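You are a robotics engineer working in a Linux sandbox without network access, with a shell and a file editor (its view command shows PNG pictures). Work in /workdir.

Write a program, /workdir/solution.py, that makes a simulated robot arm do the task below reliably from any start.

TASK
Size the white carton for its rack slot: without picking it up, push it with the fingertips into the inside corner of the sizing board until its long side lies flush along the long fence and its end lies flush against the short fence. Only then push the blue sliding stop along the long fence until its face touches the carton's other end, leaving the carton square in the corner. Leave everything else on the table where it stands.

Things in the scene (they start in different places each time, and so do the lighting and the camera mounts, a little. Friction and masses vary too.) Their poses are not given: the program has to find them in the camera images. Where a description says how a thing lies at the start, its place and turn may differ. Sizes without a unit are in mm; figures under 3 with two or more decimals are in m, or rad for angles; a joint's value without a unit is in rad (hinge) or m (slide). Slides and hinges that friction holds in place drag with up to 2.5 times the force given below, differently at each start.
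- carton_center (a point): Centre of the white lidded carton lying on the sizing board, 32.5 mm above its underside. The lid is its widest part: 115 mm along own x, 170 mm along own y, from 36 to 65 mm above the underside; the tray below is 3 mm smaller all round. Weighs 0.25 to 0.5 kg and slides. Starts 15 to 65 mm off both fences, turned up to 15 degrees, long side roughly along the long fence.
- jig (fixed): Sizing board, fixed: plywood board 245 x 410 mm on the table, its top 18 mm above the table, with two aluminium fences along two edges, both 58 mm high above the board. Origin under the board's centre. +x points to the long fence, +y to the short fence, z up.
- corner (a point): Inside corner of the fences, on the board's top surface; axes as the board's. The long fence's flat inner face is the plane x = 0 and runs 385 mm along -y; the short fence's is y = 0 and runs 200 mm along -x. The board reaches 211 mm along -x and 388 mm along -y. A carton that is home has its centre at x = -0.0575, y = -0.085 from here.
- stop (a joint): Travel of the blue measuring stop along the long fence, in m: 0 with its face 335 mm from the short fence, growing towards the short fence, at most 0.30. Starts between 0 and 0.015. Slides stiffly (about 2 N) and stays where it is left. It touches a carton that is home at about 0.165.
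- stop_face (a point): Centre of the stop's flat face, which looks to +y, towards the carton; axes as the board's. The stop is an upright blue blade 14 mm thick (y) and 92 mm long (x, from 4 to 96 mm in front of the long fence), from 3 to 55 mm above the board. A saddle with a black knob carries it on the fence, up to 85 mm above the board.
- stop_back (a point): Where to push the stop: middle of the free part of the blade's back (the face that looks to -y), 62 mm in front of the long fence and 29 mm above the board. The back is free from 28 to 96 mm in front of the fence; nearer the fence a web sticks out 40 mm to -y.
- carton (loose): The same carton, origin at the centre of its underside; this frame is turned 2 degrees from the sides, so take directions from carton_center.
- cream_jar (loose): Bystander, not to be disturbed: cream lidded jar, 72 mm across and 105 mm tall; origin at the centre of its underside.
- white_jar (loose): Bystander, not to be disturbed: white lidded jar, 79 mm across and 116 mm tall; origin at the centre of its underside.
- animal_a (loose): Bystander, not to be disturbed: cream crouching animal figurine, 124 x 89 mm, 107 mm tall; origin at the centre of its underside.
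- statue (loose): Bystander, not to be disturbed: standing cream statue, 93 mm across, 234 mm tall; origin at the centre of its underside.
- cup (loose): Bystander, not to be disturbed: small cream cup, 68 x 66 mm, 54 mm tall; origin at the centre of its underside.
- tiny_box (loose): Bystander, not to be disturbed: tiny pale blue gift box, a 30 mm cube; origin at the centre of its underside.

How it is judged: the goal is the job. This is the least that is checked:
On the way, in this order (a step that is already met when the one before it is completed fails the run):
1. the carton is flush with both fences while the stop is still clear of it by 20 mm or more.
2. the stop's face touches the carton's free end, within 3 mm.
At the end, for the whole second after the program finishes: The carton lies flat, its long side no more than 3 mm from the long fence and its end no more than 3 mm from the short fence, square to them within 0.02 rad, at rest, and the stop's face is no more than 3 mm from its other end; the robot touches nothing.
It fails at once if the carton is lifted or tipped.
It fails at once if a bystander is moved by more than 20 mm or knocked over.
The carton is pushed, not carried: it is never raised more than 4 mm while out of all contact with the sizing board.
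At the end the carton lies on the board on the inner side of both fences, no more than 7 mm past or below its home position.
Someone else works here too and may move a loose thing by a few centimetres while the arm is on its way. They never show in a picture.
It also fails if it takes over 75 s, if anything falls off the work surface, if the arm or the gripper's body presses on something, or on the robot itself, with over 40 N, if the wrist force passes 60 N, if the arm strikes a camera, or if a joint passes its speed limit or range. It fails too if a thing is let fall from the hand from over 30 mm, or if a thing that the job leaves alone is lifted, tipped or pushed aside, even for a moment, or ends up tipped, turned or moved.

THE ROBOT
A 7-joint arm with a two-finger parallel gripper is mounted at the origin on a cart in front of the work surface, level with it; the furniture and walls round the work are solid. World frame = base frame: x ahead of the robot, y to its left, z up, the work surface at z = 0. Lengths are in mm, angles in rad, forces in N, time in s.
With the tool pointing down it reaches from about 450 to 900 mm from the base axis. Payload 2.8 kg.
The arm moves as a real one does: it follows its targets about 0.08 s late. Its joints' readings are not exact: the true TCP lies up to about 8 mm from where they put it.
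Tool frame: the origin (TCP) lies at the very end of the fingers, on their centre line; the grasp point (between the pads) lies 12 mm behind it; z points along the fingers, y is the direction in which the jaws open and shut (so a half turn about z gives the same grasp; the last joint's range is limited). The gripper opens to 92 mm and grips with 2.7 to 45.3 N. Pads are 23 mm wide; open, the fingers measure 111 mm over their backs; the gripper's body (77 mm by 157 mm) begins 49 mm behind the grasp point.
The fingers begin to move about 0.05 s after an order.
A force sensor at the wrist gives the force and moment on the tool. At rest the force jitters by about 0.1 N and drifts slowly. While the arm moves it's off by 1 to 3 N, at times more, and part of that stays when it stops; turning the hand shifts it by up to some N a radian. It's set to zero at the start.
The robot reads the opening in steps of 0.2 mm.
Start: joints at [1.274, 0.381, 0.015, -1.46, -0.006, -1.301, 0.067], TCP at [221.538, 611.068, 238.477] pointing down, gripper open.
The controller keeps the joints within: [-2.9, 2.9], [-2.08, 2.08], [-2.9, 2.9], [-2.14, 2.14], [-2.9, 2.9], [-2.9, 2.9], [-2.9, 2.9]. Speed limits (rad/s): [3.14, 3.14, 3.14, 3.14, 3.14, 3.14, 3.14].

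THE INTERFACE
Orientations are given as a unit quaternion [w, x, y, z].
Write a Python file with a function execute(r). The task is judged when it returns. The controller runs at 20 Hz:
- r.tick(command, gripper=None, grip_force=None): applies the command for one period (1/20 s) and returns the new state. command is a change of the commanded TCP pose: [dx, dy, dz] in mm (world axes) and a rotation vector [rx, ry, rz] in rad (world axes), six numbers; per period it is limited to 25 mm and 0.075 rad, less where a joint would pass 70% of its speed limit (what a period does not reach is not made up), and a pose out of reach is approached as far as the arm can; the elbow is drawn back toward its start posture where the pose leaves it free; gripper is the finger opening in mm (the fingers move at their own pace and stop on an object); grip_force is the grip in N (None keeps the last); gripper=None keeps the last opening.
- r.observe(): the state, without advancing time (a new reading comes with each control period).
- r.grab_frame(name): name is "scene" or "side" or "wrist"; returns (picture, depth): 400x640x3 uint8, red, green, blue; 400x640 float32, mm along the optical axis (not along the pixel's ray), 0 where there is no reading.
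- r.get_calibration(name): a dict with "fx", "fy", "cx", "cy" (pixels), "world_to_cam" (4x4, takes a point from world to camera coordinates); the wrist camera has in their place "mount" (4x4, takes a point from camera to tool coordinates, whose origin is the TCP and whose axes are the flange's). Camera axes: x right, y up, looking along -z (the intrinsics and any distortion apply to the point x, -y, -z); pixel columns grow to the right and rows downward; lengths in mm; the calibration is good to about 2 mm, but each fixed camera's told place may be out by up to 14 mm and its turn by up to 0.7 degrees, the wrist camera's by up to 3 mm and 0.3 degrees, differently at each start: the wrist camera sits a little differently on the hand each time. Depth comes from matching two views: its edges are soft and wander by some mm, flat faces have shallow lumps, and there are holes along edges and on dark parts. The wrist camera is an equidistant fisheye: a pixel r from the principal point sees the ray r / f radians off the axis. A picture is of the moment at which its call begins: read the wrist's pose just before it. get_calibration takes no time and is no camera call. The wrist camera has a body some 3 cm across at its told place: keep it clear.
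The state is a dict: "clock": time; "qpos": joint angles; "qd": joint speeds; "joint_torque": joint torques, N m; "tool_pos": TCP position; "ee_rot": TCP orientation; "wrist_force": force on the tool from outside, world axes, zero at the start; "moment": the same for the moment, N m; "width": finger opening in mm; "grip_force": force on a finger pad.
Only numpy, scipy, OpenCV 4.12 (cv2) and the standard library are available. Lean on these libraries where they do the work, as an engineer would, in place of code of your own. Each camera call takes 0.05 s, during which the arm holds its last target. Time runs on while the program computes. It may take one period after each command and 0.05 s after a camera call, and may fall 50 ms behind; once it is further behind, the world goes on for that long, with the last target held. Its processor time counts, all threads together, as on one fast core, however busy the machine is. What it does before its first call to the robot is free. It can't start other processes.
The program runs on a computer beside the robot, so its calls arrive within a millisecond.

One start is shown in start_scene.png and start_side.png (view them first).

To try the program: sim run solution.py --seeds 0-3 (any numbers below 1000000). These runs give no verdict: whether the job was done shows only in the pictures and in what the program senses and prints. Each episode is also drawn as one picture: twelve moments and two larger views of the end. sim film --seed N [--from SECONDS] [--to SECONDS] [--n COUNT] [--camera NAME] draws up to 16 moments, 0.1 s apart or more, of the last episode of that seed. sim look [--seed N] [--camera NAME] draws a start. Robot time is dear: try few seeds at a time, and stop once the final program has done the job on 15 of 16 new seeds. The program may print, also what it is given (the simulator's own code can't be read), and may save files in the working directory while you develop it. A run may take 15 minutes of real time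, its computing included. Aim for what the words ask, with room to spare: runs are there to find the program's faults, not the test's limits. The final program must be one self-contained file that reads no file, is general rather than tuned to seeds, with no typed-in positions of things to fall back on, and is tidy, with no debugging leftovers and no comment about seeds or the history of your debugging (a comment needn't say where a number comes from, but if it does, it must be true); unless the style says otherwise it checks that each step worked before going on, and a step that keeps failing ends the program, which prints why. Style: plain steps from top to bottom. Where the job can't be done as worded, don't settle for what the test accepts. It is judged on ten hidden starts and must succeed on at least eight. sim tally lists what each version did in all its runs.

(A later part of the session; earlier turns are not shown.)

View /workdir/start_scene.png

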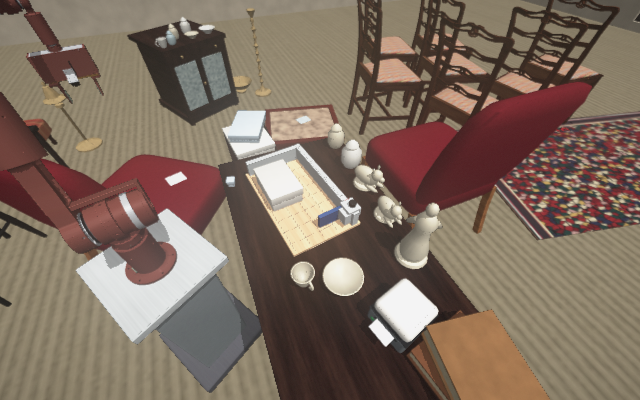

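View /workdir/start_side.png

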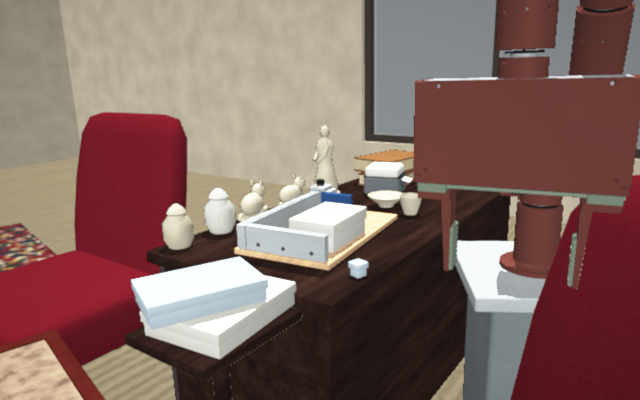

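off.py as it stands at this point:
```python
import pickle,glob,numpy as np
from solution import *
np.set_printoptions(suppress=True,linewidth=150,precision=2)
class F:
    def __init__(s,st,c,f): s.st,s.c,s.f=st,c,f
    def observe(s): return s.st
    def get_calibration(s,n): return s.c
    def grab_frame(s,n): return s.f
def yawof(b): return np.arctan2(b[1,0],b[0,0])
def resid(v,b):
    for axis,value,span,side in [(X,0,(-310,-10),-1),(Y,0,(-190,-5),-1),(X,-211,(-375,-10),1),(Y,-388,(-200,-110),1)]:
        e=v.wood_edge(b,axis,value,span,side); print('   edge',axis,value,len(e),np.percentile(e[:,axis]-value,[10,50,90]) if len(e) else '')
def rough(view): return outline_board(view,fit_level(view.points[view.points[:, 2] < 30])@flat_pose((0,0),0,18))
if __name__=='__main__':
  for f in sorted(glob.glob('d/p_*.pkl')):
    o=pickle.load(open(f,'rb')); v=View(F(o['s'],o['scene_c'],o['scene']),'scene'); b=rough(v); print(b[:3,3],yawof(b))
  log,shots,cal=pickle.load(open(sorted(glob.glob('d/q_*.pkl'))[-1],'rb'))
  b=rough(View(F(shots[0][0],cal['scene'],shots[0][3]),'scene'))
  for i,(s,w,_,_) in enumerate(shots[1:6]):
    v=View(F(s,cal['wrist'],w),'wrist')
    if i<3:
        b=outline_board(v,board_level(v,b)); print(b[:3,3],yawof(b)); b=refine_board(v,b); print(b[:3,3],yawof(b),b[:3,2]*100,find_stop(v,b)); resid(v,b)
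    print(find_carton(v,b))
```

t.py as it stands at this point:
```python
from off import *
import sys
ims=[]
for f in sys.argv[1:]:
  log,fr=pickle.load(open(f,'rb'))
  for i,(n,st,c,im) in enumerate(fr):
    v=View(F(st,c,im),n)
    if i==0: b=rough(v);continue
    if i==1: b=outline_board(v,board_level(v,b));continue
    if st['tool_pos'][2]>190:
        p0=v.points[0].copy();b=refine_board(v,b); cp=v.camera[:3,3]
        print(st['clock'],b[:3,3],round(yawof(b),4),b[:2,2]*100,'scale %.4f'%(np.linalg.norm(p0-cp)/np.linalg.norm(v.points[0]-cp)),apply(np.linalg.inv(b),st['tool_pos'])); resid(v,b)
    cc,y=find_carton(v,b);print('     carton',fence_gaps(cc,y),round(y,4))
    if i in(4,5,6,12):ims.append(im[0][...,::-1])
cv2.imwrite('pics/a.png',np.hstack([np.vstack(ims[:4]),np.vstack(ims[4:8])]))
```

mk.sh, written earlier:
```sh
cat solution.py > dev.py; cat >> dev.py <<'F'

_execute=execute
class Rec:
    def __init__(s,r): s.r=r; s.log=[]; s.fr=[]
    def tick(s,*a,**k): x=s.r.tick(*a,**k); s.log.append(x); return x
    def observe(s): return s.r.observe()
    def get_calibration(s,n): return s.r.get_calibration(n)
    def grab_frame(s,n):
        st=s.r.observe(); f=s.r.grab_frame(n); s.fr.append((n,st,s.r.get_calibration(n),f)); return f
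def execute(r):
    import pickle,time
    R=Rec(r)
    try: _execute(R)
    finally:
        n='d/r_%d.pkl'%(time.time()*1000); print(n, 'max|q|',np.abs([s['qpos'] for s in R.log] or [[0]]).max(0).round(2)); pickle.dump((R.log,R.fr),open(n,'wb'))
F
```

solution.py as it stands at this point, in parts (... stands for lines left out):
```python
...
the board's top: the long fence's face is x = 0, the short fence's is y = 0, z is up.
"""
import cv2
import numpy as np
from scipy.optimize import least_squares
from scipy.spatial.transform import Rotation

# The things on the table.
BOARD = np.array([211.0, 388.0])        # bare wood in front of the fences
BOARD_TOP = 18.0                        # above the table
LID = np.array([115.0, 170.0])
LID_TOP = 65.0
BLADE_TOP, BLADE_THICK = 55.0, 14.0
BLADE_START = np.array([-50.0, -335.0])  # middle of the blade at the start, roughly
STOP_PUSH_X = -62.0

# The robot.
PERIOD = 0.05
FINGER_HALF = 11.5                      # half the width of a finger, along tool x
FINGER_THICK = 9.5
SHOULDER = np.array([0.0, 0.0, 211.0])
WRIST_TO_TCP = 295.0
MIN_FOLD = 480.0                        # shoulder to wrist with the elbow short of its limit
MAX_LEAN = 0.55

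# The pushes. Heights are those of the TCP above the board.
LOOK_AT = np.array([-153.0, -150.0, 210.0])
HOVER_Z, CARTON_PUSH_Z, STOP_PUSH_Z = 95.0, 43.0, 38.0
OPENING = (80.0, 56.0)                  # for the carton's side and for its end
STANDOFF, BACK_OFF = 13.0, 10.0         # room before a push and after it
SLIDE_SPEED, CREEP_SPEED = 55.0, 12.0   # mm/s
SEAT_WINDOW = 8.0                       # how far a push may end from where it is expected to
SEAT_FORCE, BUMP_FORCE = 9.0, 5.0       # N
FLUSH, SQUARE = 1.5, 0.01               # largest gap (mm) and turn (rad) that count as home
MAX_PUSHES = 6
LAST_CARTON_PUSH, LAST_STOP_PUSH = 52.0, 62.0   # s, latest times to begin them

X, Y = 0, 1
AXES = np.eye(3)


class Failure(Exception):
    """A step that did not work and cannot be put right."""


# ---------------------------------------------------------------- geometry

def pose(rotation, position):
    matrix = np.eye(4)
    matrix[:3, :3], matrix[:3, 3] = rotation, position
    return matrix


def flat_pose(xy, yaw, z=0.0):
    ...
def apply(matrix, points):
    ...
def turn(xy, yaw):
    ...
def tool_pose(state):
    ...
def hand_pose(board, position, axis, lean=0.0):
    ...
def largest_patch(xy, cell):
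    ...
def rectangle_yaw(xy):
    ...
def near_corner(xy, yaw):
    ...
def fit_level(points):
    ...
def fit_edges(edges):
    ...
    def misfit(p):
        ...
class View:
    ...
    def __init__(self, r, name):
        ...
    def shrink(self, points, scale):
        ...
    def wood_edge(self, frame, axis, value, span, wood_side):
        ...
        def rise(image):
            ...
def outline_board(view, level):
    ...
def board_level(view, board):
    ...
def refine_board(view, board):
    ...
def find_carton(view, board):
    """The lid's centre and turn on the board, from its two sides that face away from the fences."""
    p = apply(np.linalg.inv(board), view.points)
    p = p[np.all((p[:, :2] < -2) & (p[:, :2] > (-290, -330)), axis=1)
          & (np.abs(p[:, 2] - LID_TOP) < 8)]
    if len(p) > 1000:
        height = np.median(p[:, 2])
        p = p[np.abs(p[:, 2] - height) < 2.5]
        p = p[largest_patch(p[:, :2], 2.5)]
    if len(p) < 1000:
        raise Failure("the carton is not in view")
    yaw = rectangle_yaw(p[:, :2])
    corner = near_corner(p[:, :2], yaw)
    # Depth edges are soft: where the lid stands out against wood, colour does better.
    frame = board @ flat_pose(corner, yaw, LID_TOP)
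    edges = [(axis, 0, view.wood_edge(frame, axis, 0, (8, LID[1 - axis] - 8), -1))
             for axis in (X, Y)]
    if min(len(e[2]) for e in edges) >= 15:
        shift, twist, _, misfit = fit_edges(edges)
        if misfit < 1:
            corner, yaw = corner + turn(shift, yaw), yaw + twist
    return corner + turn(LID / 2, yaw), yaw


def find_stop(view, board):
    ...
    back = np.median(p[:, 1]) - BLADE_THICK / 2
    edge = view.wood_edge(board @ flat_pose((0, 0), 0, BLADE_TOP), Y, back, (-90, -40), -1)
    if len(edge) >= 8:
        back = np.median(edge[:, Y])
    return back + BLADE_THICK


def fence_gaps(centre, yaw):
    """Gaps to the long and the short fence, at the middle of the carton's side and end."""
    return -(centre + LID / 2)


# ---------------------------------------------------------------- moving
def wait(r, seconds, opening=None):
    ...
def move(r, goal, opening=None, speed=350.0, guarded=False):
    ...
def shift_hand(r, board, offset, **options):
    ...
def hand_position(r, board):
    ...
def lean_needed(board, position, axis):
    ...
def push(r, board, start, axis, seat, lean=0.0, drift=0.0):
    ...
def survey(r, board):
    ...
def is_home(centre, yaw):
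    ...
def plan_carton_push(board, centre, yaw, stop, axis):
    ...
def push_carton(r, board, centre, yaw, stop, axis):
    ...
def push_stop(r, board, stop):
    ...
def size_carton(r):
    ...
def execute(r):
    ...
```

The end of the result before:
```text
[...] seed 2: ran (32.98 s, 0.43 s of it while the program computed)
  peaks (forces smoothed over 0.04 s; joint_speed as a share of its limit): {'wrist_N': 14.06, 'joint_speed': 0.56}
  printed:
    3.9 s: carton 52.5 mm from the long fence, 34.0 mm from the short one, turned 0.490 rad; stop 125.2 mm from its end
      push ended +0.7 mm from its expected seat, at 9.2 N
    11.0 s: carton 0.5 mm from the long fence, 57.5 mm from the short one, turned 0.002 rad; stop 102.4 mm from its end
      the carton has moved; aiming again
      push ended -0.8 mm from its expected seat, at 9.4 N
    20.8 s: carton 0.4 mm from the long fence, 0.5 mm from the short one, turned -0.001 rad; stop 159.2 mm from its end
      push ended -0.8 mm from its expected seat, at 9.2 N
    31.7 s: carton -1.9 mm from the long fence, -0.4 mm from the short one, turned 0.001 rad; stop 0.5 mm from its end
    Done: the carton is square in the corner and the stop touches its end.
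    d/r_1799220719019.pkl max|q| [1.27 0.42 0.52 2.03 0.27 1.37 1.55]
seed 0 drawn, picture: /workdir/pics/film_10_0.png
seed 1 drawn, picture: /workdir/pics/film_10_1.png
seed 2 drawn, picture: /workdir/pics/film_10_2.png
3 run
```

```bash
cd /workdir; cat > t.py <<'E'
from off import *
import sys,solution
fe=solution.fit_edges
def fe2(e):
    r=fe(e)
    if len(e)==2: print('       fit',[len(x[2]) for x in e],r[0],'%.4f %.2f'%(r[1],r[3]))
    return r
solution.fit_edges=fe2
ims=[]
for f in sys.argv[1:]:
  log,fr=pickle.load(open(f,'rb'))
  for i,(n,st,c,im) in enumerate(fr):
    v=View(F(st,c,im),n)
    if i==0: b=rough(v);continue
    if i==1: b=outline_board(v,board_level(v,b));continue
    if st['tool_pos'][2]>190:
        p0=v.points[0].copy();b=refine_board(v,b); cp=v.camera[:3,3]
        print(st['clock'],b[:3,3],round(yawof(b),4),b[:2,2]*100,'scale %.4f'%(np.linalg.norm(p0-cp)/np.linalg.norm(v.points[0]-cp)),apply(np.linalg.inv(b),st['tool_pos']))
    cc,y=find_carton(v,b);print('     carton',fence_gaps(cc,y),round(y,4))
    ims.append(im[0][...,::-1])
ims=ims[:12]
while len(ims)%3: ims.append(ims[0]*0)
cv2.imwrite('pics/a.png',np.vstack([np.hstack(ims[i:i+3]) for i in range(0,len(ims),3)]))
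E
python3 t.py d/r_1799220719019.pkl d/r_1799220738808.pkl
```

View /workdir/pics/a.png

View /workdir/pics/film_10_2.png

```text
3.7667 [675.57 -34.34  26.58] -0.6435 [-1.37 -0.04] scale 1.0004 [-147.58 -148.    209.25]
       fit [41, 33] [-3.6  -2.14] 0.0017 0.17
     carton [52.49 34.01] 0.4901
     carton [52.22 30.75] 0.4797
10.8417 [675.46 -34.55  26.62] -0.6434 [-1.42  0.21] scale 0.9999 [-151.47 -152.74  210.77]
       fit [52, 31] [-1.98 -2.06] -0.0006 0.09
     carton [ 0.52 57.47] 0.0019
       fit [52, 28] [-1.33 -6.15] 0.0033 0.12
     carton [-2.24 62.86] 0.0033
       fit [52, 29] [-0.75 -2.51] 0.0049 0.22
     carton [-2.4 60.3] 0.0063
20.6583 [675.46 -34.53  26.86] -0.6431 [-1.51  0.21] scale 1.0000 [-152.83 -148.45  210.4 ]
       fit [46, 32] [-0.95 -1.72] 0.0007 0.04
     carton [0.45 0.54] -0.0006
31.575 [675.45 -34.47  26.69] -0.6429 [-1.47  0.18] scale 0.9998 [-153.33 -149.11  209.85]
     carton [-1.87 -0.39] 0.0007
4.05 [609.94 -73.55  26.12] -0.3987 [-1.36 -0.15] scale 0.9958 [-148.95 -146.42  212.76]
       fit [23, 33] [-3.72 -3.37] -0.0050 0.15
     carton [69.31 70.94] -0.1379
     carton [66.46 68.86] -0.1232
10.7167 [610.2  -74.26  26.68] -0.3997 [-1.4   0.09] scale 0.9965 [-153.79 -153.44  210.33]
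       fit [52, 31] [-3.09 -3.5 ] -0.0004 0.04
     carton [ 1.75 63.31] -0.0003
       fit [52, 28] [-3.01 -2.53] -0.0011 0.11
     carton [ 2.42 67.01] 0.0026
19.3333 [610.05 -74.26  26.51] -0.3998 [-1.4   0.11] scale 0.9961 [-152.64 -150.42  210.62]
       fit [45, 31] [-3.03 -4.  ] 0.0001 0.04
     carton [1.61 0.73] 0.0006
       fit [47, 31] [-1.87 -3.15] 0.0034 0.10
     carton [ 0.26 -0.58] 0.0034
24.65 [610.1  -74.36  26.7 ] -0.4 [-1.43  0.1 ] scale 0.9964 [-152.69 -150.96  210.12]
       fit [46, 31] [-4.23 -3.57] 0.0014 0.12
     carton [1.73 0.49] 0.0012
       fit [47, 31] [-2.27 -2.62] 0.0018 0.06
     carton [ 0.36 -1.02] 0.0019
29.9333 [610.17 -74.2   26.48] -0.3999 [-1.37  0.12] scale 0.9962 [-152.87 -151.32  210.3 ]
       fit [45, 31] [-4.13 -4.01] 0.0001 0.14
     carton [1.74 0.82] -0.0001
       fit [47, 30] [-2.51 -2.89] 0.0035 0.18
     carton [ 0.4  -0.65] 0.0044
35.25 [610.25 -74.38  26.55] -0.4005 [-1.39  0.1 ] scale 0.9961 [-152.57 -151.2   210.22]
       fit [45, 31] [-3.5  -4.09] 0.0015 0.06
     carton [1.69 0.57] 0.0016
       fit [47, 30] [-2.87 -2.87] 0.0022 0.14
     carton [ 0.4  -0.74] 0.0024
40.575 [610.22 -74.33  26.59] -0.4004 [-1.41  0.11] scale 0.9963 [-152.57 -151.29  210.21]
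       fit [46, 31] [-4.33 -3.78] -0.0026 0.13
     carton [1.73 0.78] 0.0006
```

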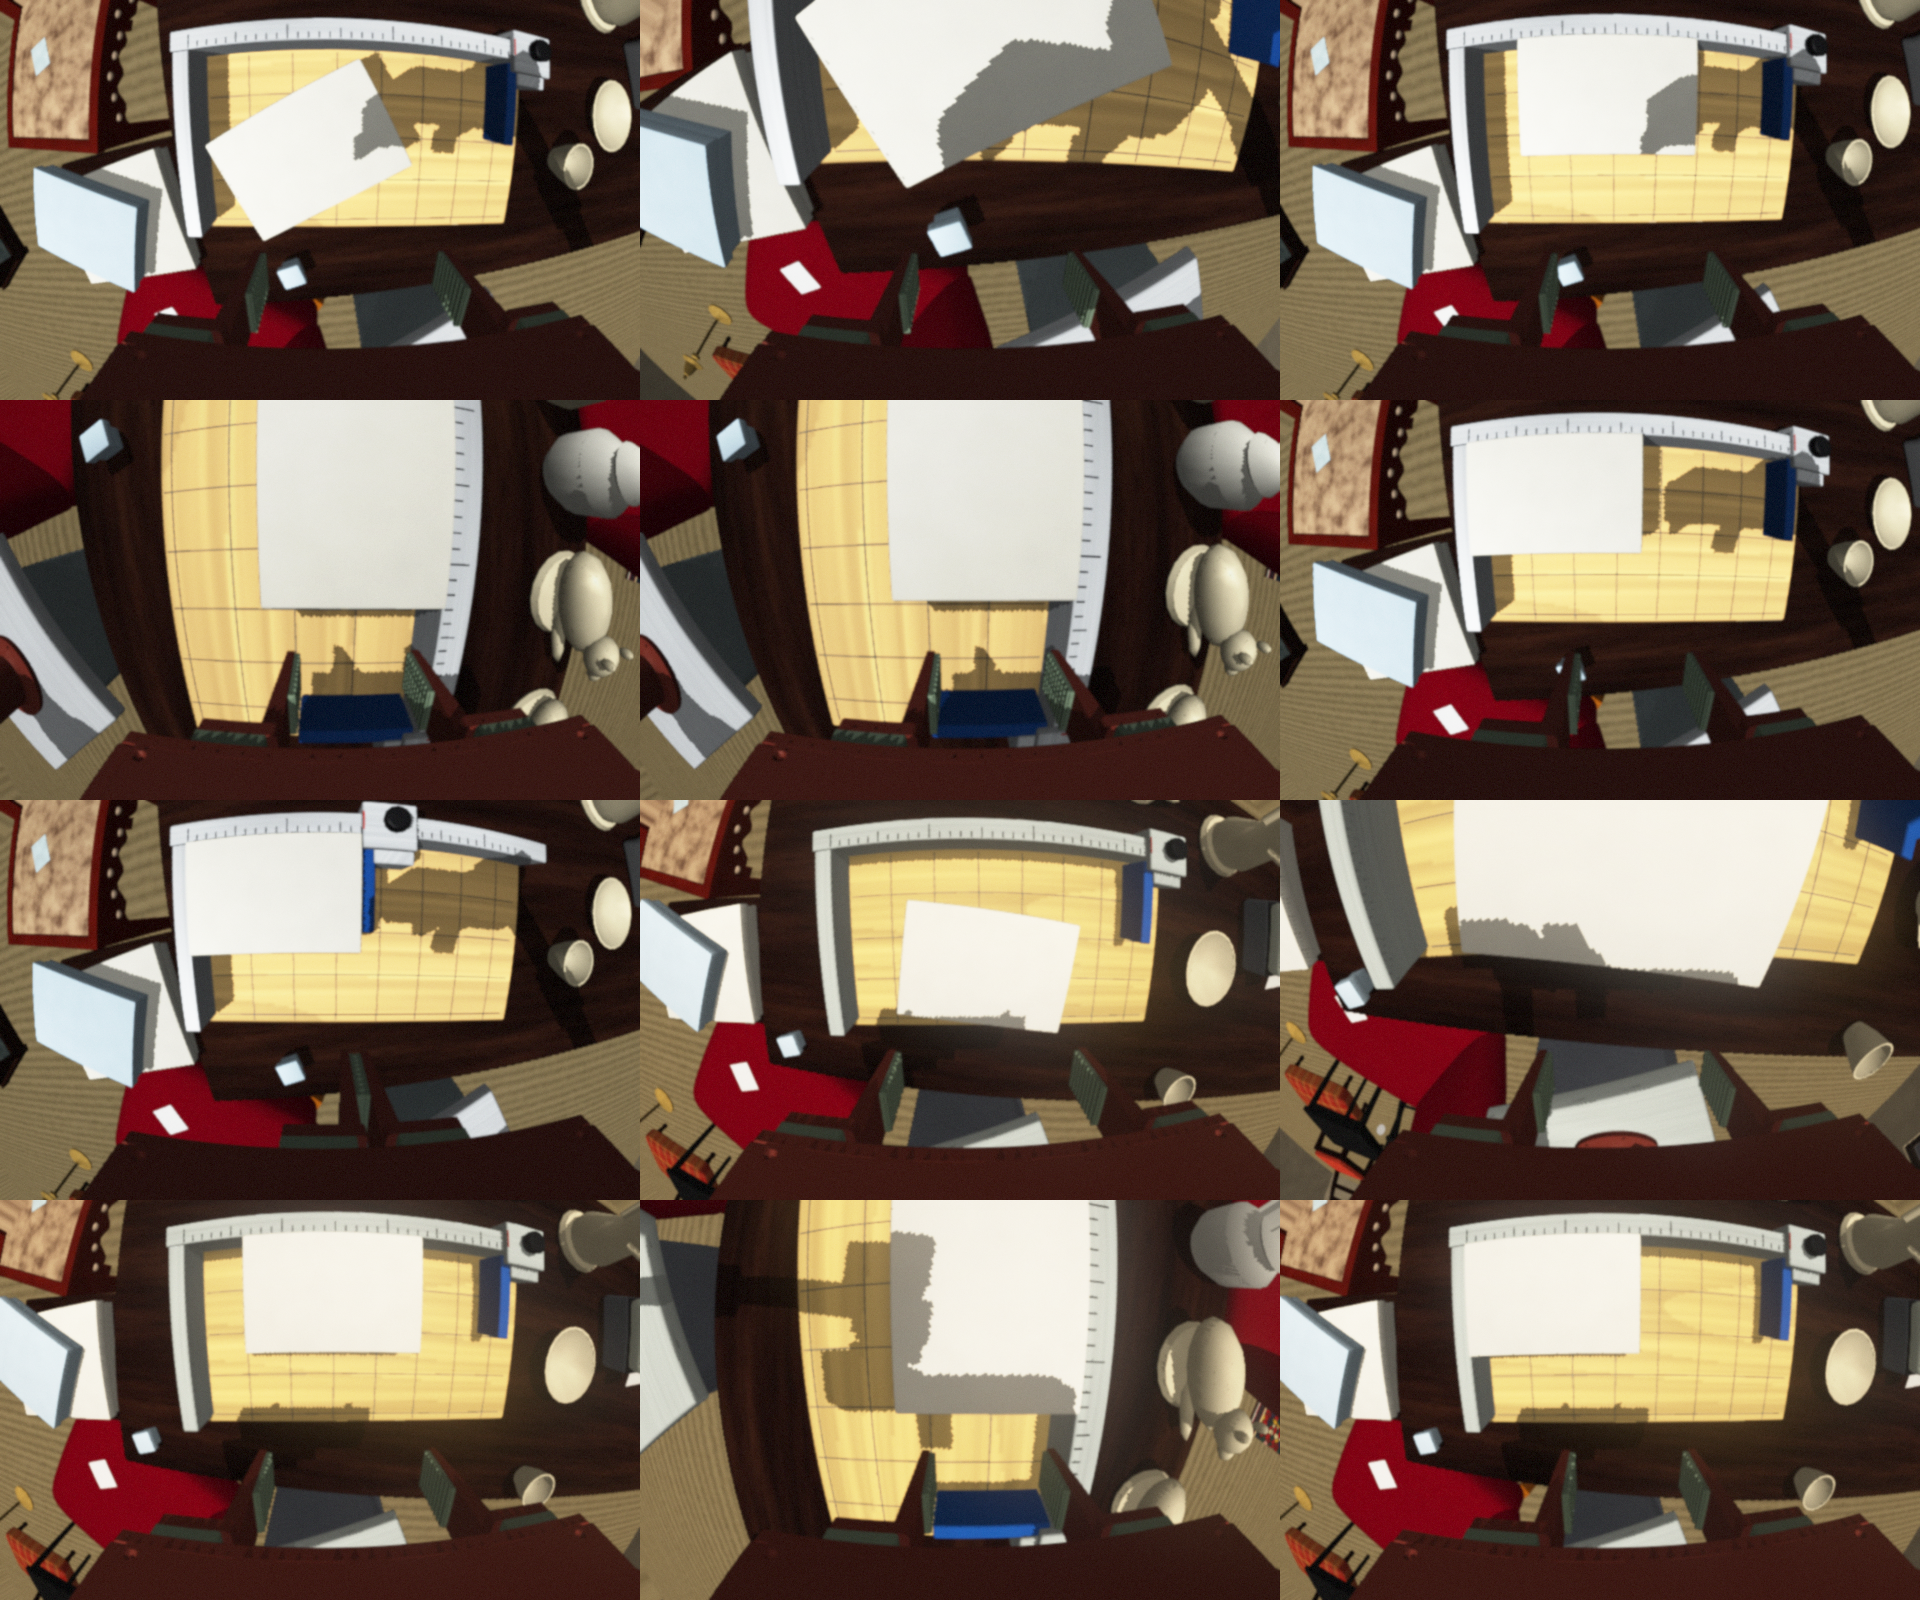

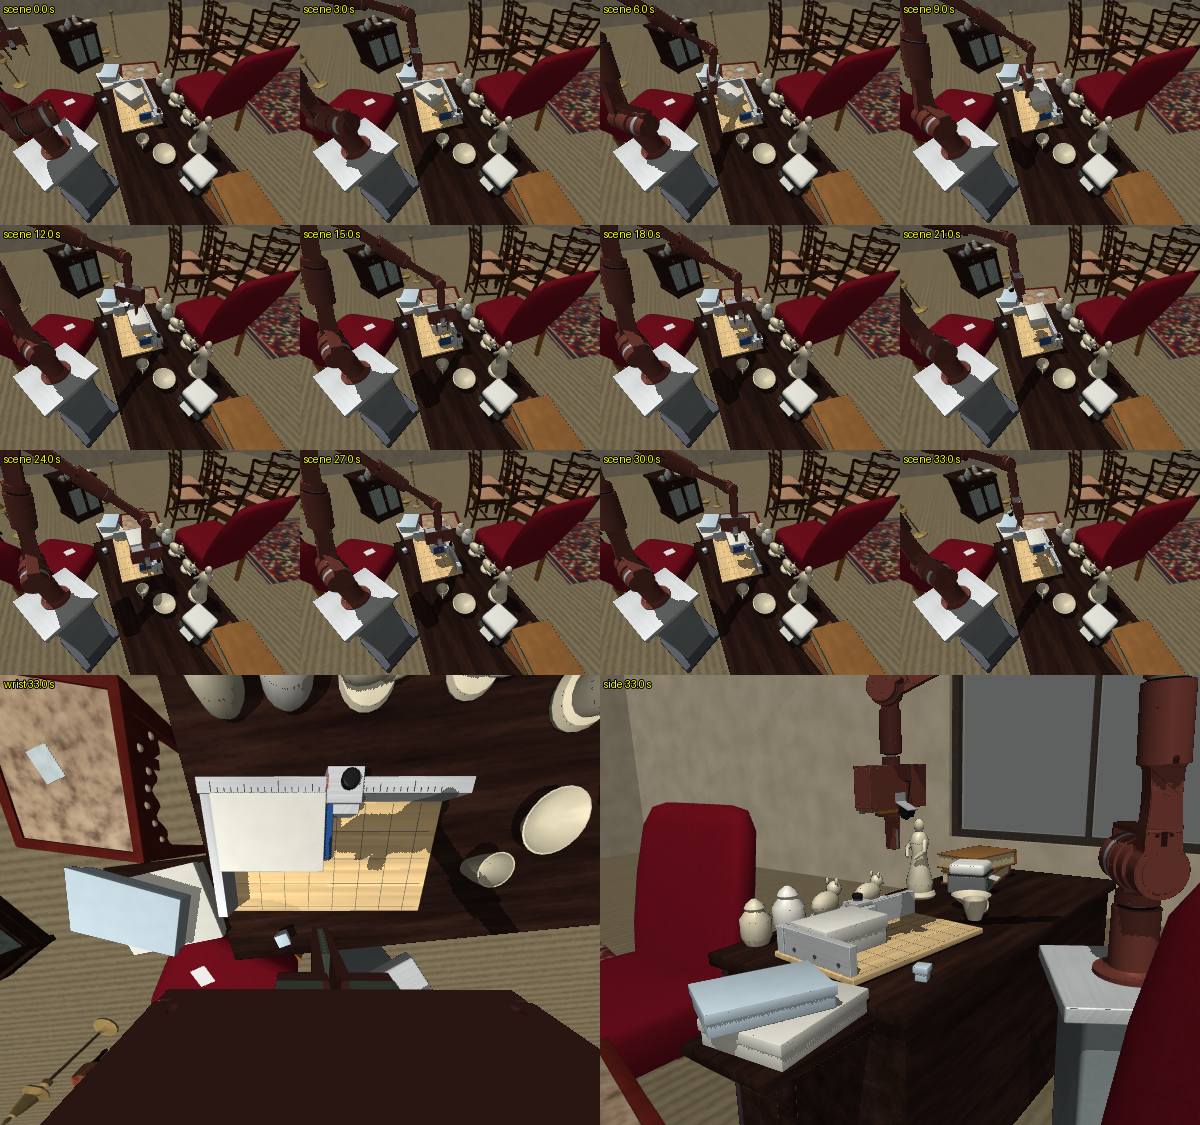

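```bash
cd /workdir; cat solution.py > probe3.py; cat >> probe3.py <<'E'

def execute(r):
    view = View(r, "scene")
    table = fit_level(view.points[view.points[:, 2] < 30])
    b = outline_board(view, table @ flat_pose((0, 0), 0, BOARD_TOP))
    p=apply(np.linalg.inv(b),view.points); p=p[(abs(p[:,2]-66)<4)&(p[:,0]<-5)&(p[:,1]<-5)&(p[:,0]>-280)&(p[:,1]>-315)]
    p=p[largest_patch(p[:,:2],7.)]; rc=cv2.minAreaRect(p[:,:2].astype(np.float32))
    print('ST corner',b[:3,3].round(),'yaw %.0f'%np.degrees(np.arctan2(b[1,0],b[0,0])),'carton',np.round(rc[0]),np.round(rc[1]),'turn %.0f'%np.degrees(rectangle_yaw(p[:,:2])),'r %.0f'%np.linalg.norm(apply(b,np.r_[rc[0][0]-90,rc[0][1],0])[:2]))
E
sim run probe3.py --seeds 4-27 | grep -E "ST|rror|Fail"
```

```text
    ST corner [ 669. -101.   22.] yaw -37 carton [-122. -129.] [159. 110.] turn 1 r 429
    ST corner [ 652. -124.   14.] yaw -33 carton [-102. -155.] [168. 111.] turn -3 r 433
    ST corner [613. -28.  29.] yaw -32 carton [-112.  -90.] [163. 114.] turn 5 r 394
    ST corner [623. -47.  14.] yaw -34 carton [-118. -156.] [163. 112.] turn -2 r 367
    ST corner [664. -74.  15.] yaw -28 carton [-117. -187.] [167. 114.] turn 2 r 419
    ST corner [599. -18.  27.] yaw -25 carton [-111. -189.] [167. 111.] turn 9 r 351
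    ST corner [698. -54.  26.] yaw -36 carton [-113. -166.] [105. 167.] turn 22 r 441
    ST corner [ 611. -134.   13.] yaw -37 carton [-132. -111.] [174. 108.] turn -3 r 378
    ST corner [ 632. -120.   13.] yaw -35 carton [-111. -124.] [110. 171.] turn 5 r 410
    ST corner [629. -96.  16.] yaw -34 carton [ -91. -193.] [116. 168.] turn -1 r 402
    ST corner [628. -36.  27.] yaw -24 carton [-106. -122.] [109. 170.] turn 2 r 406
    ST corner [689. -84.  18.] yaw -38 carton [-104. -131.] [172. 106.] turn -7 r 460
    ST corner [645.  -9.  13.] yaw -33 carton [-101. -138.] [108. 164.] turn 8 r 410
    ST corner [644. -25.  19.] yaw -32 carton [-107. -158.] [105. 170.] turn 13 r 398
    ST corner [ 662. -104.   16.] yaw -38 carton [ -91. -120.] [170. 111.] turn -1 r 454
    ST corner [681. -35.  11.] yaw -37 carton [ -94. -159.] [173. 108.] turn -6 r 442
    ST corner [ 618. -113.   24.] yaw -30 carton [-128. -149.] [109. 165.] turn 13 r 379
    ST corner [639. -29.  40.] yaw -36 carton [-83. -97.] [177. 111.] turn -3 r 442
    ST corner [673. -54.   5.] yaw -27 carton [-116. -143.] [111. 171.] turn 3 r 433
    ST corner [ 680. -102.   26.] yaw -36 carton [-141. -118.] [165. 103.] turn -5 r 428
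    ST corner [623. -93.  10.] yaw -30 carton [-116. -161.] [111. 166.] turn 4 r 386
    ST corner [579. -76.   7.] yaw -32 carton [-109. -156.] [173. 109.] turn -10 r 344
    ST corner [613. -90.   8.] yaw -26 carton [ -94. -143.] [168. 109.] turn -7 r 408
    ST corner [644. -42.  11.] yaw -33 carton [-131. -121.] [167. 112.] turn -0 r 393
```

```bash
cd /workdir; python3 - <<'E'
s=open('solution.py').read()
a=s.index('def fence_gaps'); 
s=s[:a]+'''def fence_gaps(centre):
    """The carton's gaps to the long and the short fence, as they would be if it lay square."""
    return -(centre + LID / 2)


# ---------------------------------------------------------------- moving

def glide(r, shift, rotation=np.zeros(3), opening=None, speed=350.0, guarded=False):
    """Shift and turn the hand smoothly, and settle. If guarded, a touch ends it with False."""
    rest_force = r.observe()["wrist_force"]
    seconds = 1.5 * max(np.linalg.norm(shift) / speed, np.linalg.norm(rotation) / TURN_SPEED, 0.2)
    u = np.linspace(0, 1, int(seconds / PERIOD) + 2)
    for share in np.r_[np.diff(u * u * (3 - 2 * u)), np.zeros(SETTLE_TICKS)]:
        state = r.tick(np.r_[shift, rotation] * share, gripper=opening)
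        if guarded and np.linalg.norm(state["wrist_force"] - rest_force) > BUMP_FORCE:
            return False
    return True


def move(r, goal, **options):
    """Glide to a pose and check that the arm got there."""
    start = tool_pose(r.observe())
    rotation = Rotation.from_matrix(goal[:3, :3] @ start[:3, :3].T).as_rotvec()
    if not glide(r, goal[:3, 3] - start[:3, 3], rotation, **options):
        return False
    miss = np.linalg.norm(r.observe()["tool_pos"] - goal[:3, 3])
    if miss > 15:
        raise Failure(f"the arm stopped {miss:.0f} mm from where it was sent")
    return True


def hand_position(r, board):
    return apply(np.linalg.inv(board), r.observe()["tool_pos"])


def hover(r, board, start, axis, lean, opening):
    move(r, hand_pose(board, np.r_[start[:2], HOVER_Z], axis, lean), opening=opening)


def push(r, board, start, axis, seat, lean=0.0, drift=0.0):
    """From above start: go down, push along an axis until the load is held, and come up.

    seat is the TCP's coordinate at which that should happen; drift is the travel along the
    other axis per mm pushed. Returns whether the load was held there.
    """
    seated = False
    if move(r, hand_pose(board, start, axis, lean), speed=100.0, guarded=True):
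        course = board[:3, axis] + drift * board[:3, 1 - axis]
        rest_force = r.observe()["wrist_force"]
        left = distance = seat - hand_position(r, board)[axis]
        speed = load = ordered = 0.0
        while load < SEAT_FORCE and left > -2 * SEAT_WINDOW and ordered < distance + 40:
            speed = min(speed + 10, np.clip(3 * left, CREEP_SPEED, SLIDE_SPEED))
            state = r.tick(np.r_[course * speed * PERIOD, 0, 0, 0])
            ordered += speed * PERIOD
            load = (rest_force - state["wrist_force"]) @ board[:3, axis]
            left = seat - hand_position(r, board)[axis]
        seated = load >= SEAT_FORCE and abs(left) < SEAT_WINDOW
        print(f"  push ended {-left:+.1f} mm from its expected seat, at {load:.1f} N")
        # The arm is springy: undo its wind-up too, or the rising fingers drag the load along.
        wind_up = ordered - (distance - left)
        glide(r, -course * min(wind_up + BACK_OFF, ordered), speed=60.0)
        if (rest_force - r.observe()["wrist_force"]) @ board[:3, axis] > BUMP_FORCE:
            raise Failure("the fingers did not come clear after a push")
    else:
        print("  the fingers touched something on the way down")
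    glide(r, board[:3, 2] * (HOVER_Z - hand_position(r, board)[2]), speed=160.0)
    return seated


# ---------------------------------------------------------------- the job

def survey(r, board):
    """Look down on the whole board; returns its pose, the carton's centre and turn, the stop."""
    move(r, hand_pose(board, LOOK_AT, X))
    view = View(r, "wrist")
    board = refine_board(view, board)
    centre, yaw = find_carton(view, board)
    stop = find_stop(view, board)
    gaps = fence_gaps(centre)
    print(f"{r.observe()['clock']:.1f} s: carton {gaps[X]:.1f} mm from the long fence, "
          f"{gaps[Y]:.1f} mm from the short one, turned {yaw:.3f} rad; "
          f"stop {stop_gap(centre, stop):.1f} mm from its end")
    return board, centre, yaw, stop


def stop_gap(centre, stop):
    return centre[Y] - LID[Y] / 2 - stop


def plan_carton_push(board, centre, yaw, stop, axis):
    """Start, seat and lean for a push with both fingertips on the carton's side or end."""
    across = 1 - axis
    normal = turn(np.eye(2)[axis], yaw)
    # Straddle the carton's centre as nearly as keeps both fingers on the face.
    middle = centre - normal * LID[axis] / 2
    spread = OPENING[axis] / 2 + FINGER_THICK
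    slack = max(LID[across] / 2 * np.cos(yaw) - spread - CORNER_MARGIN, 0)
    offset = np.clip(centre[across] - middle[across], -slack, slack)
    face = middle[axis] - (offset * normal[across] + spread * abs(normal[across])) / normal[axis]
    standoff = STANDOFF
    if axis == Y:
        standoff = min(standoff, (face - stop) / 2 - FINGER_HALF)
        if standoff < 2:
            raise Failure("there is no room for the fingers between the carton and the stop")
    # Near the base the hand has to lean forward, so that the elbow need not fold so far.
    for lean in np.arange(0, MAX_LEAN, 0.02):
        height = CARTON_PUSH_Z + LEAN_RISE * lean
        # A leaning finger touches the lid's top edge, ahead of its own tip.
        lead = FINGER_HALF / np.cos(lean) + (LID_TOP - height) * np.tan(lean)
        start = np.full(3, height)
        start[axis], start[across] = face - standoff - lead, middle[across] + offset
        wrist = apply(hand_pose(board, start, axis, lean), np.array([0, 0, -WRIST_TO_TCP]))
        if np.linalg.norm(wrist - SHOULDER) >= MIN_FOLD:
            return start, -LID[axis] - lead, lean
    raise Failure("the carton is too near the robot's base to get behind it")


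def push_carton(r, board, centre, yaw, stop, axis):
    """Push the carton against the long fence (X) or the short one (Y); True if it is seated."""
    for _ in range(3):
        start, seat, lean = plan_carton_push(board, centre, yaw, stop, axis)
        hover(r, board, start, axis, lean, OPENING[axis])
        # Someone may have moved the carton while the arm was on its way.
        seen_centre, seen_yaw = find_carton(View(r, "wrist"), board)
        if np.linalg.norm(seen_centre - centre) < 8 and abs(seen_yaw - yaw) < 0.08:
            break
        print("  the carton has moved; aiming again")
        centre, yaw = seen_centre, seen_yaw
    else:
        return False
    if axis == X:
        # Slant the push if the fingers will need more room between the carton and the stop.
        drift = np.clip((END_ROOM - stop_gap(centre, stop)) / (seat - start[X]), 0, MAX_SLANT)
    else:
        drift = FENCE_HUG
    return push(r, board, start, axis, seat, lean, drift)


def push_stop(r, board, stop):
    """Push the stop with the closed fingertips until the carton holds it; True if it does."""
    lead = BLADE_THICK + FINGER_HALF
    start = np.array([STOP_PUSH_X, stop - lead - STANDOFF, STOP_PUSH_Z])
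    hover(r, board, start, Y, lean=0.0, opening=0.0)
    return push(r, board, start, Y, -LID[Y] - lead)


def size_carton(r):
    # 1. Find the board with the scene camera and go over it, swinging wide of the base.
    view = View(r, "scene")
    table = fit_level(view.points[view.points[:, 2] < 30])
    board = outline_board(view, table @ flat_pose((0, 0), 0, BOARD_TOP))
    here, there = tool_pose(r.observe()), hand_pose(board, LOOK_AT, X)
    middle = here[:2, 3] + there[:2, 3]
    halfway = np.r_[middle * SWING_RADIUS / np.linalg.norm(middle), SWING_Z]
    half_turned = Rotation.from_matrix([here[:3, :3], there[:3, :3]]).mean().as_matrix()
    move(r, pose(half_turned, halfway), speed=450.0)
    move(r, there, speed=450.0)

    # 2. Find the board again from close by, and the carton and the stop on it.
    view = View(r, "wrist")
    board = outline_board(view, board_level(view, board))
    board, centre, yaw, stop = survey(r, board)

    # 3. Push the carton to the long fence, then along it to the short one, until it is home.
    # What the camera reads just after a firm push against a fence is its reading for no gap.
    no_gap = np.zeros(2)
    while True:
        gaps = fence_gaps(centre) - no_gap
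        if gaps.max() < FLUSH and abs(yaw) < SQUARE:
            break
        if r.observe()["clock"] > LAST_CARTON_PUSH:
            raise Failure("the carton will not lie flush in the corner")
        along_fence = gaps[X] < 3 * FLUSH and abs(yaw) < 2 * SQUARE
        axis = Y if along_fence and gaps[Y] >= FLUSH else X
        seated = push_carton(r, board, centre, yaw, stop, axis)
        board, centre, yaw, stop = survey(r, board)
        if seated:
            no_gap[axis] = np.clip(fence_gaps(centre)[axis], 0, READING_ERROR)

    # 4. Only now push the stop up to the carton's end.
    for _ in range(3):
        seated = push_stop(r, board, stop)
        board, centre, yaw, stop = survey(r, board)
        if (fence_gaps(centre) - no_gap).max() > 2 * FLUSH or abs(yaw) > 1.5 * SQUARE:
            raise Failure("the carton has left the corner")
        if seated and stop_gap(centre, stop) < READING_ERROR:
            return
        if r.observe()["clock"] > LAST_STOP_PUSH:
            break
    raise Failure("the stop does not reach the carton")


def execute(r):
    try:
        size_carton(r)
        print("Done: the carton is square in the corner and the stop touches its end.")
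    except Failure as reason:
        print(f"Stopped: {reason}.")
'''
a=s.index('# The things on the table.'); b=s.index('class Failure')
s=s[:a]+'''# The things on the table.
BOARD = np.array([211.0, 388.0])         # bare wood in front of the fences
BOARD_TOP = 18.0                         # above the table
LID = np.array([115.0, 170.0])
LID_TOP = 65.0
BLADE_TOP, BLADE_THICK = 55.0, 14.0
BLADE_START = np.array([-50.0, -335.0])  # middle of the blade at the start, roughly

# The robot.
PERIOD, SETTLE_TICKS = 0.05, 5
TURN_SPEED = 1.3                         # rad/s
FINGER_HALF = 11.5                       # half the width of a finger, along tool x
FINGER_THICK = 9.5
SHOULDER = np.array([0.0, 0.0, 211.0])
WRIST_TO_TCP = 295.0
MIN_FOLD = 478.0                         # shoulder to wrist, with the elbow short of its limit
SWING_RADIUS, SWING_Z = 560.0, 300.0     # on the way from the start to the board

# The pushes. Places and heights are those of the TCP, in board coordinates.
LOOK_AT = np.array([-153.0, -150.0, 210.0])
HOVER_Z, CARTON_PUSH_Z, STOP_PUSH_Z = 95.0, 43.0, 38.0
STOP_PUSH_X = -66.0
MAX_LEAN, LEAN_RISE = 0.66, 14.0         # rad; mm/rad, keeps a leaning hand's body off the lid
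OPENING = (80.0, 56.0)                   # for the carton's side and for its end
CORNER_MARGIN = 12.0                     # from a finger to the nearest corner of the lid
STANDOFF, BACK_OFF = 13.0, 10.0          # room before a push and after it
END_ROOM, MAX_SLANT = 80.0, 0.35         # room wanted between carton and stop; slant to gain it
FENCE_HUG = 0.02                         # slant that keeps the carton against the long fence
SLIDE_SPEED, CREEP_SPEED = 55.0, 12.0    # mm/s
SEAT_FORCE, BUMP_FORCE = 9.0, 5.0        # N
SEAT_WINDOW = 8.0                        # how far a push may end from where it is expected to

# The checks.
FLUSH, SQUARE = 1.0, 0.01                # largest gap (mm) and turn (rad) that count as home
READING_ERROR = 2.5                      # the most that the camera may misread a closed gap by
LAST_CARTON_PUSH, LAST_STOP_PUSH = 52.0, 62.0   # s, latest times to begin them

X, Y = 0, 1


'''+s[b:]
s=s.replace("(8, LID[1 - axis] - 8), -1))","(2, LID[1 - axis] - 12), -1))").replace("if min(len(e[2]) for e in edges) >= 15:","if len(edges[X][2]) >= 15 and len(edges[Y][2]) >= 4:")
open('solution.py','w').write(s)
E
sed -i 's/fence_gaps(cc,y)/fence_gaps(cc)/' t.py; python3 t.py d/r_1799220719019.pkl | tail -4; sh mk.sh; sim run dev.py --seeds 9,10,13,25
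```

```text
     carton [0.44 0.52] -0.0006
31.575 [675.45 -34.47  26.69] -0.6429 [-1.47  0.18] scale 0.9998 [-153.33 -149.11  209.85]
       fit [48, 5] [-2.48 -0.56] -0.0001 0.03
     carton [0.6  0.18] 0.0006
seed 9: ran (4.62 s, 0.07 s of it while the program computed)
  peaks (forces smoothed over 0.04 s; joint_speed as a share of its limit): {'wrist_N': 1.57, 'joint_speed': 0.17}
  printed:
    Stopped: the blue stop is not in view on the board.
    d/r_1799220936891.pkl max|q| [1.27 0.38 0.61 1.95 0.05 1.37 0.45]
seed 10: ran (32.37 s, 0.42 s of it while the program computed)
  peaks (forces smoothed over 0.04 s; joint_speed as a share of its limit): {'wrist_N': 15.74, 'joint_speed': 0.54}
  printed:
    4.1 s: carton 55.0 mm from the long fence, 73.5 mm from the short one, turned 0.357 rad; stop 84.6 mm from its end
      push ended +0.5 mm from its expected seat, at 10.2 N
    10.9 s: carton -0.0 mm from the long fence, 94.3 mm from the short one, turned -0.000 rad; stop 63.5 mm from its end
      push ended -4.1 mm from its expected seat, at 9.7 N
    20.5 s: carton 0.1 mm from the long fence, 0.4 mm from the short one, turned 0.001 rad; stop 157.1 mm from its end
      push ended -3.9 mm from its expected seat, at 9.0 N
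    31.1 s: carton 0.6 mm from the long fence, -0.0 mm from the short one, turned 0.002 rad; stop -0.2 mm from its end
    Done: the carton is square in the corner and the stop touches its end.
    d/r_1799220993847.pkl max|q| [1.27 0.4  0.5  2.05 0.2  1.37 1.57]
seed 13: ran (4.83 s, 0.08 s of it while the program computed)
  peaks (forces smoothed over 0.04 s; joint_speed as a share of its limit): {'wrist_N': 1.44, 'joint_speed': 0.19}
  printed:
    Stopped: the blue stop is not in view on the board.
    d/r_1799220935716.pkl max|q| [1.27 0.38 0.6  1.91 0.05 1.37 0.46]
seed 25: ran (31.18 s, 0.48 s of it while the program computed)
  peaks (forces smoothed over 0.04 s; joint_speed as a share of its limit): {'wrist_N': 12.06, 'joint_speed': 0.62}
  printed:
    4.2 s: carton 52.4 mm from the long fence, 69.1 mm from the short one, turned -0.149 rad; stop 94.7 mm from its end
      push ended +0.4 mm from its expected seat, at 9.8 N
    10.6 s: carton 0.5 mm from the long fence, 60.5 mm from the short one, turned -0.002 rad; stop 102.6 mm from its end
      push ended -4.2 mm from its expected seat, at 9.4 N
    19.5 s: carton 0.5 mm from the long fence, 1.0 mm from the short one, turned -0.004 rad; stop 161.8 mm from its end
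      push ended -4.2 mm from its expected seat, at 9.4 N
    29.9 s: carton 0.5 mm from the long fence, 0.4 mm from the short one, turned -0.000 rad; stop -0.2 mm from its end
    Done: the carton is square in the corner and the stop touches its end.
    d/r_1799220993563.pkl max|q| [1.27 0.49 0.69 2.03 0.36 1.38 1.9 ]
seed 9 drawn, picture: /workdir/pics/film_38_9.png
seed 10 drawn, picture: /workdir/pics/film_38_10.png
seed 13 drawn, picture: /workdir/pics/film_38_13.png
seed 25 drawn, picture: /workdir/pics/film_38_25.png
4 run
```

```bash
cd /workdir; cat > t2.py <<'E'
from off import *
import sys
rows=[]
for f in sys.argv[1:]:
  log,fr=pickle.load(open(f,'rb'))
  n,st,c,im=fr[0]; b=rough(View(F(st,c,im),n))
  n,st,c,im=fr[1]; v=View(F(st,c,im),n); L=board_level(v,b); print(b[:3,3],L[:3,3],L[:3,2])
  p=apply(np.linalg.inv(L),v.points); w=p[v.is_yellowish&(abs(p[:,2])<7)]; k=largest_patch(w[:,:2],7.)
  top=np.zeros((400,640,3),np.uint8)
  for q,col in((w,(0,0,255)),(w[k],(0,255,0)),(p[v.is_blue&(p[:,2]>0)],(255,100,0))):
    top[np.clip(80-q[:,0],0,399).astype(int),np.clip(100-q[:,1],0,639).astype(int)]=col
  rows.append(np.hstack([im[0][...,::-1],top]))
cv2.imwrite('pics/a.png',np.vstack(rows))
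E
python3 t2.py d/r_1799220936891.pkl d/r_1799220935716.pkl
```

View /workdir/pics/a.png

```text
[598.52 -17.78  27.01] [598.52 -17.77  26.6 ] [-0.02 -0.    1.  ]
[628.71 -96.36  16.29] [628.66 -96.35  27.45] [-0.02  0.    1.  ]
```

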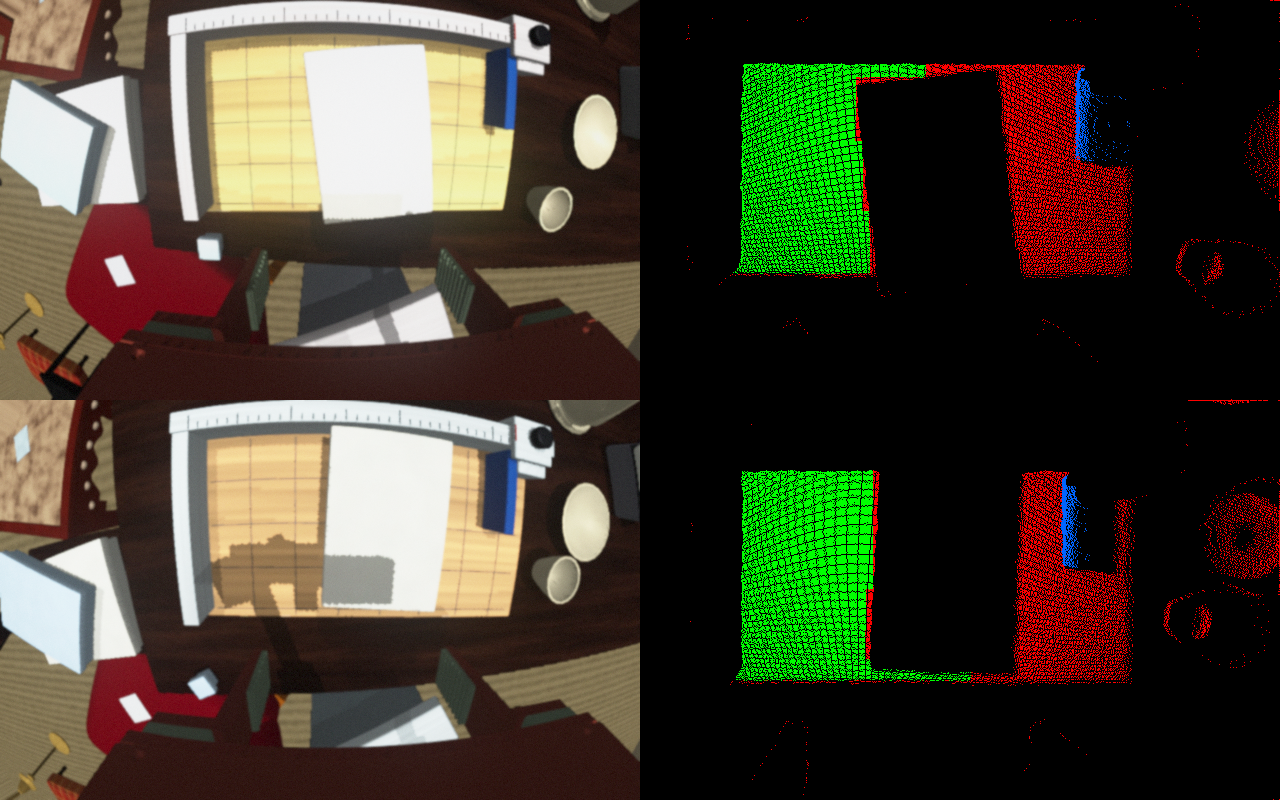

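```bash
cd /workdir; cat solution.py > probe3.py; cat >> probe3.py <<'E'

def execute(r):
    import pickle,time
    pickle.dump((r.observe(),r.get_calibration('scene'),r.grab_frame('scene')),open('d/s_%d.pkl'%(time.time()*1e6),'wb'))
    view = View(r, "scene")
    table = fit_level(view.points[view.points[:, 2] < 30])
    b = outline_board(view, table @ flat_pose((0, 0), 0, BOARD_TOP))
    p=apply(np.linalg.inv(b),view.points); p=p[(abs(p[:,2]-66)<4)&(p[:,0]<-5)&(p[:,1]<-5)&(p[:,0]>-280)&(p[:,1]>-315)]
    p=p[largest_patch(p[:,:2],7.)]; c,(w,h),a=cv2.minAreaRect(p[:,:2].astype(np.float32))
    a=(a+(90 if w>h else 0)+90)%180-90
    print('ST',b[:2,3].round(),'yaw %.0f'%np.degrees(np.arctan2(b[1,0],b[0,0])),'carton',np.round(c),round(min(w,h)),round(max(w,h)),'turn %.0f'%a)
E
sim run probe3.py --seeds 28-67 | grep -E "ST|rror|Fail|^seed .*ran" | sed 's/: ran.*//' | paste - -
```

```text
seed 28	    ST [681. -82.] yaw -37 carton [-122. -131.] 110 165 turn 11
seed 29	    ST [624. -75.] yaw -34 carton [-119. -158.] 108 167 turn 22
seed 30	    ST [648. -62.] yaw -30 carton [ -96. -113.] 107 172 turn -15
seed 31	    ST [ 619. -103.] yaw -30 carton [-110. -136.] 111 166 turn 11
seed 32	    ST [ 589. -104.] yaw -33 carton [-105. -154.] 110 171 turn -2
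seed 33	    ST [ 635. -105.] yaw -35 carton [-104. -128.] 110 172 turn -1
seed 34	    ST [ 657. -105.] yaw -30 carton [-126. -146.] 114 172 turn -2
seed 35	    ST [597. -51.] yaw -23 carton [-125. -164.] 106 165 turn -11
seed 36	    ST [585. -69.] yaw -33 carton [ -92. -132.] 111 173 turn 1
seed 37	    ST [577. -64.] yaw -27 carton [-110. -128.] 116 165 turn 88
seed 38	    ST [627. -61.] yaw -28 carton [ -92. -135.] 111 170 turn -0
seed 39: stopped at 0.10 s: the program stopped with an error, or used up its computing time (0.1 s)	        raise Failure("the blue stop is not in view on the board")
    program.Failure: the blue stop is not in view on the board	seed 40
    ST [616. -23.] yaw -37 carton [-113. -141.] 108 171 turn -6	seed 41
    ST [641. -61.] yaw -24 carton [ -94. -124.] 111 172 turn 2	seed 42
    ST [623.  -3.] yaw -28 carton [-123. -123.] 107 171 turn 10	seed 43
    ST [650. -65.] yaw -24 carton [-111. -190.] 107 169 turn -18	seed 44
    ST [572. -50.] yaw -22 carton [ -93. -176.] 108 169 turn -3	seed 45
    ST [609. -34.] yaw -25 carton [-109. -116.] 109 167 turn -0	seed 46
    ST [601. -82.] yaw -28 carton [-107. -171.] 107 172 turn -17	seed 47
    ST [ 661. -128.] yaw -36 carton [ -99. -172.] 111 164 turn -10	seed 48
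    ST [ 150. -224.] yaw 63 carton [-278. -310.] 0 4 turn -2	seed 49
    ST [604. -51.] yaw -28 carton [-125. -137.] 110 171 turn 2	seed 50
    ST [608. -13.] yaw -22 carton [-116. -119.] 112 167 turn 0	seed 51
    ST [677. -47.] yaw -35 carton [ -98. -130.] 109 164 turn 6	seed 52
    ST [ 612. -130.] yaw -40 carton [-118. -206.] 112 163 turn -86	seed 53
    ST [632.  43.] yaw -23 carton [-132. -113.] 108 173 turn -1	seed 54
    ST [706. -63.] yaw -29 carton [-130. -146.] 107 165 turn 5	seed 55
    ST [613. -38.] yaw -33 carton [-104. -160.] 107 163 turn -7	seed 56
    ST [622. -57.] yaw -26 carton [-106. -131.] 111 168 turn -5	seed 57
    ST [ 636. -108.] yaw -33 carton [-114. -148.] 113 167 turn 22	seed 58
    ST [705. -82.] yaw -34 carton [ -99. -150.] 107 165 turn 14	seed 59
    ST [ 649. -114.] yaw -32 carton [-121. -131.] 108 168 turn -19	seed 60
    ST [669.  -8.] yaw -22 carton [-109. -137.] 113 168 turn -87	seed 61
    ST [673.   4.] yaw -27 carton [-108. -130.] 110 171 turn 0	seed 62
    ST [677. -90.] yaw -33 carton [-100.  -97.] 115 166 turn 90	seed 63
    ST [678. -58.] yaw -31 carton [-121. -146.] 107 164 turn -19	seed 64
    ST [ 624. -161.] yaw -33 carton [-117. -149.] 108 167 turn -6	seed 65
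    ST [ 605. -119.] yaw -34 carton [-105. -175.] 110 166 turn 2	seed 66
    ST [668. -74.] yaw -28 carton [-120. -205.] 109 168 turn 21	seed 67
    ST [625. -44.] yaw -33 carton [ -99. -122.] 107 170 turn -6
```

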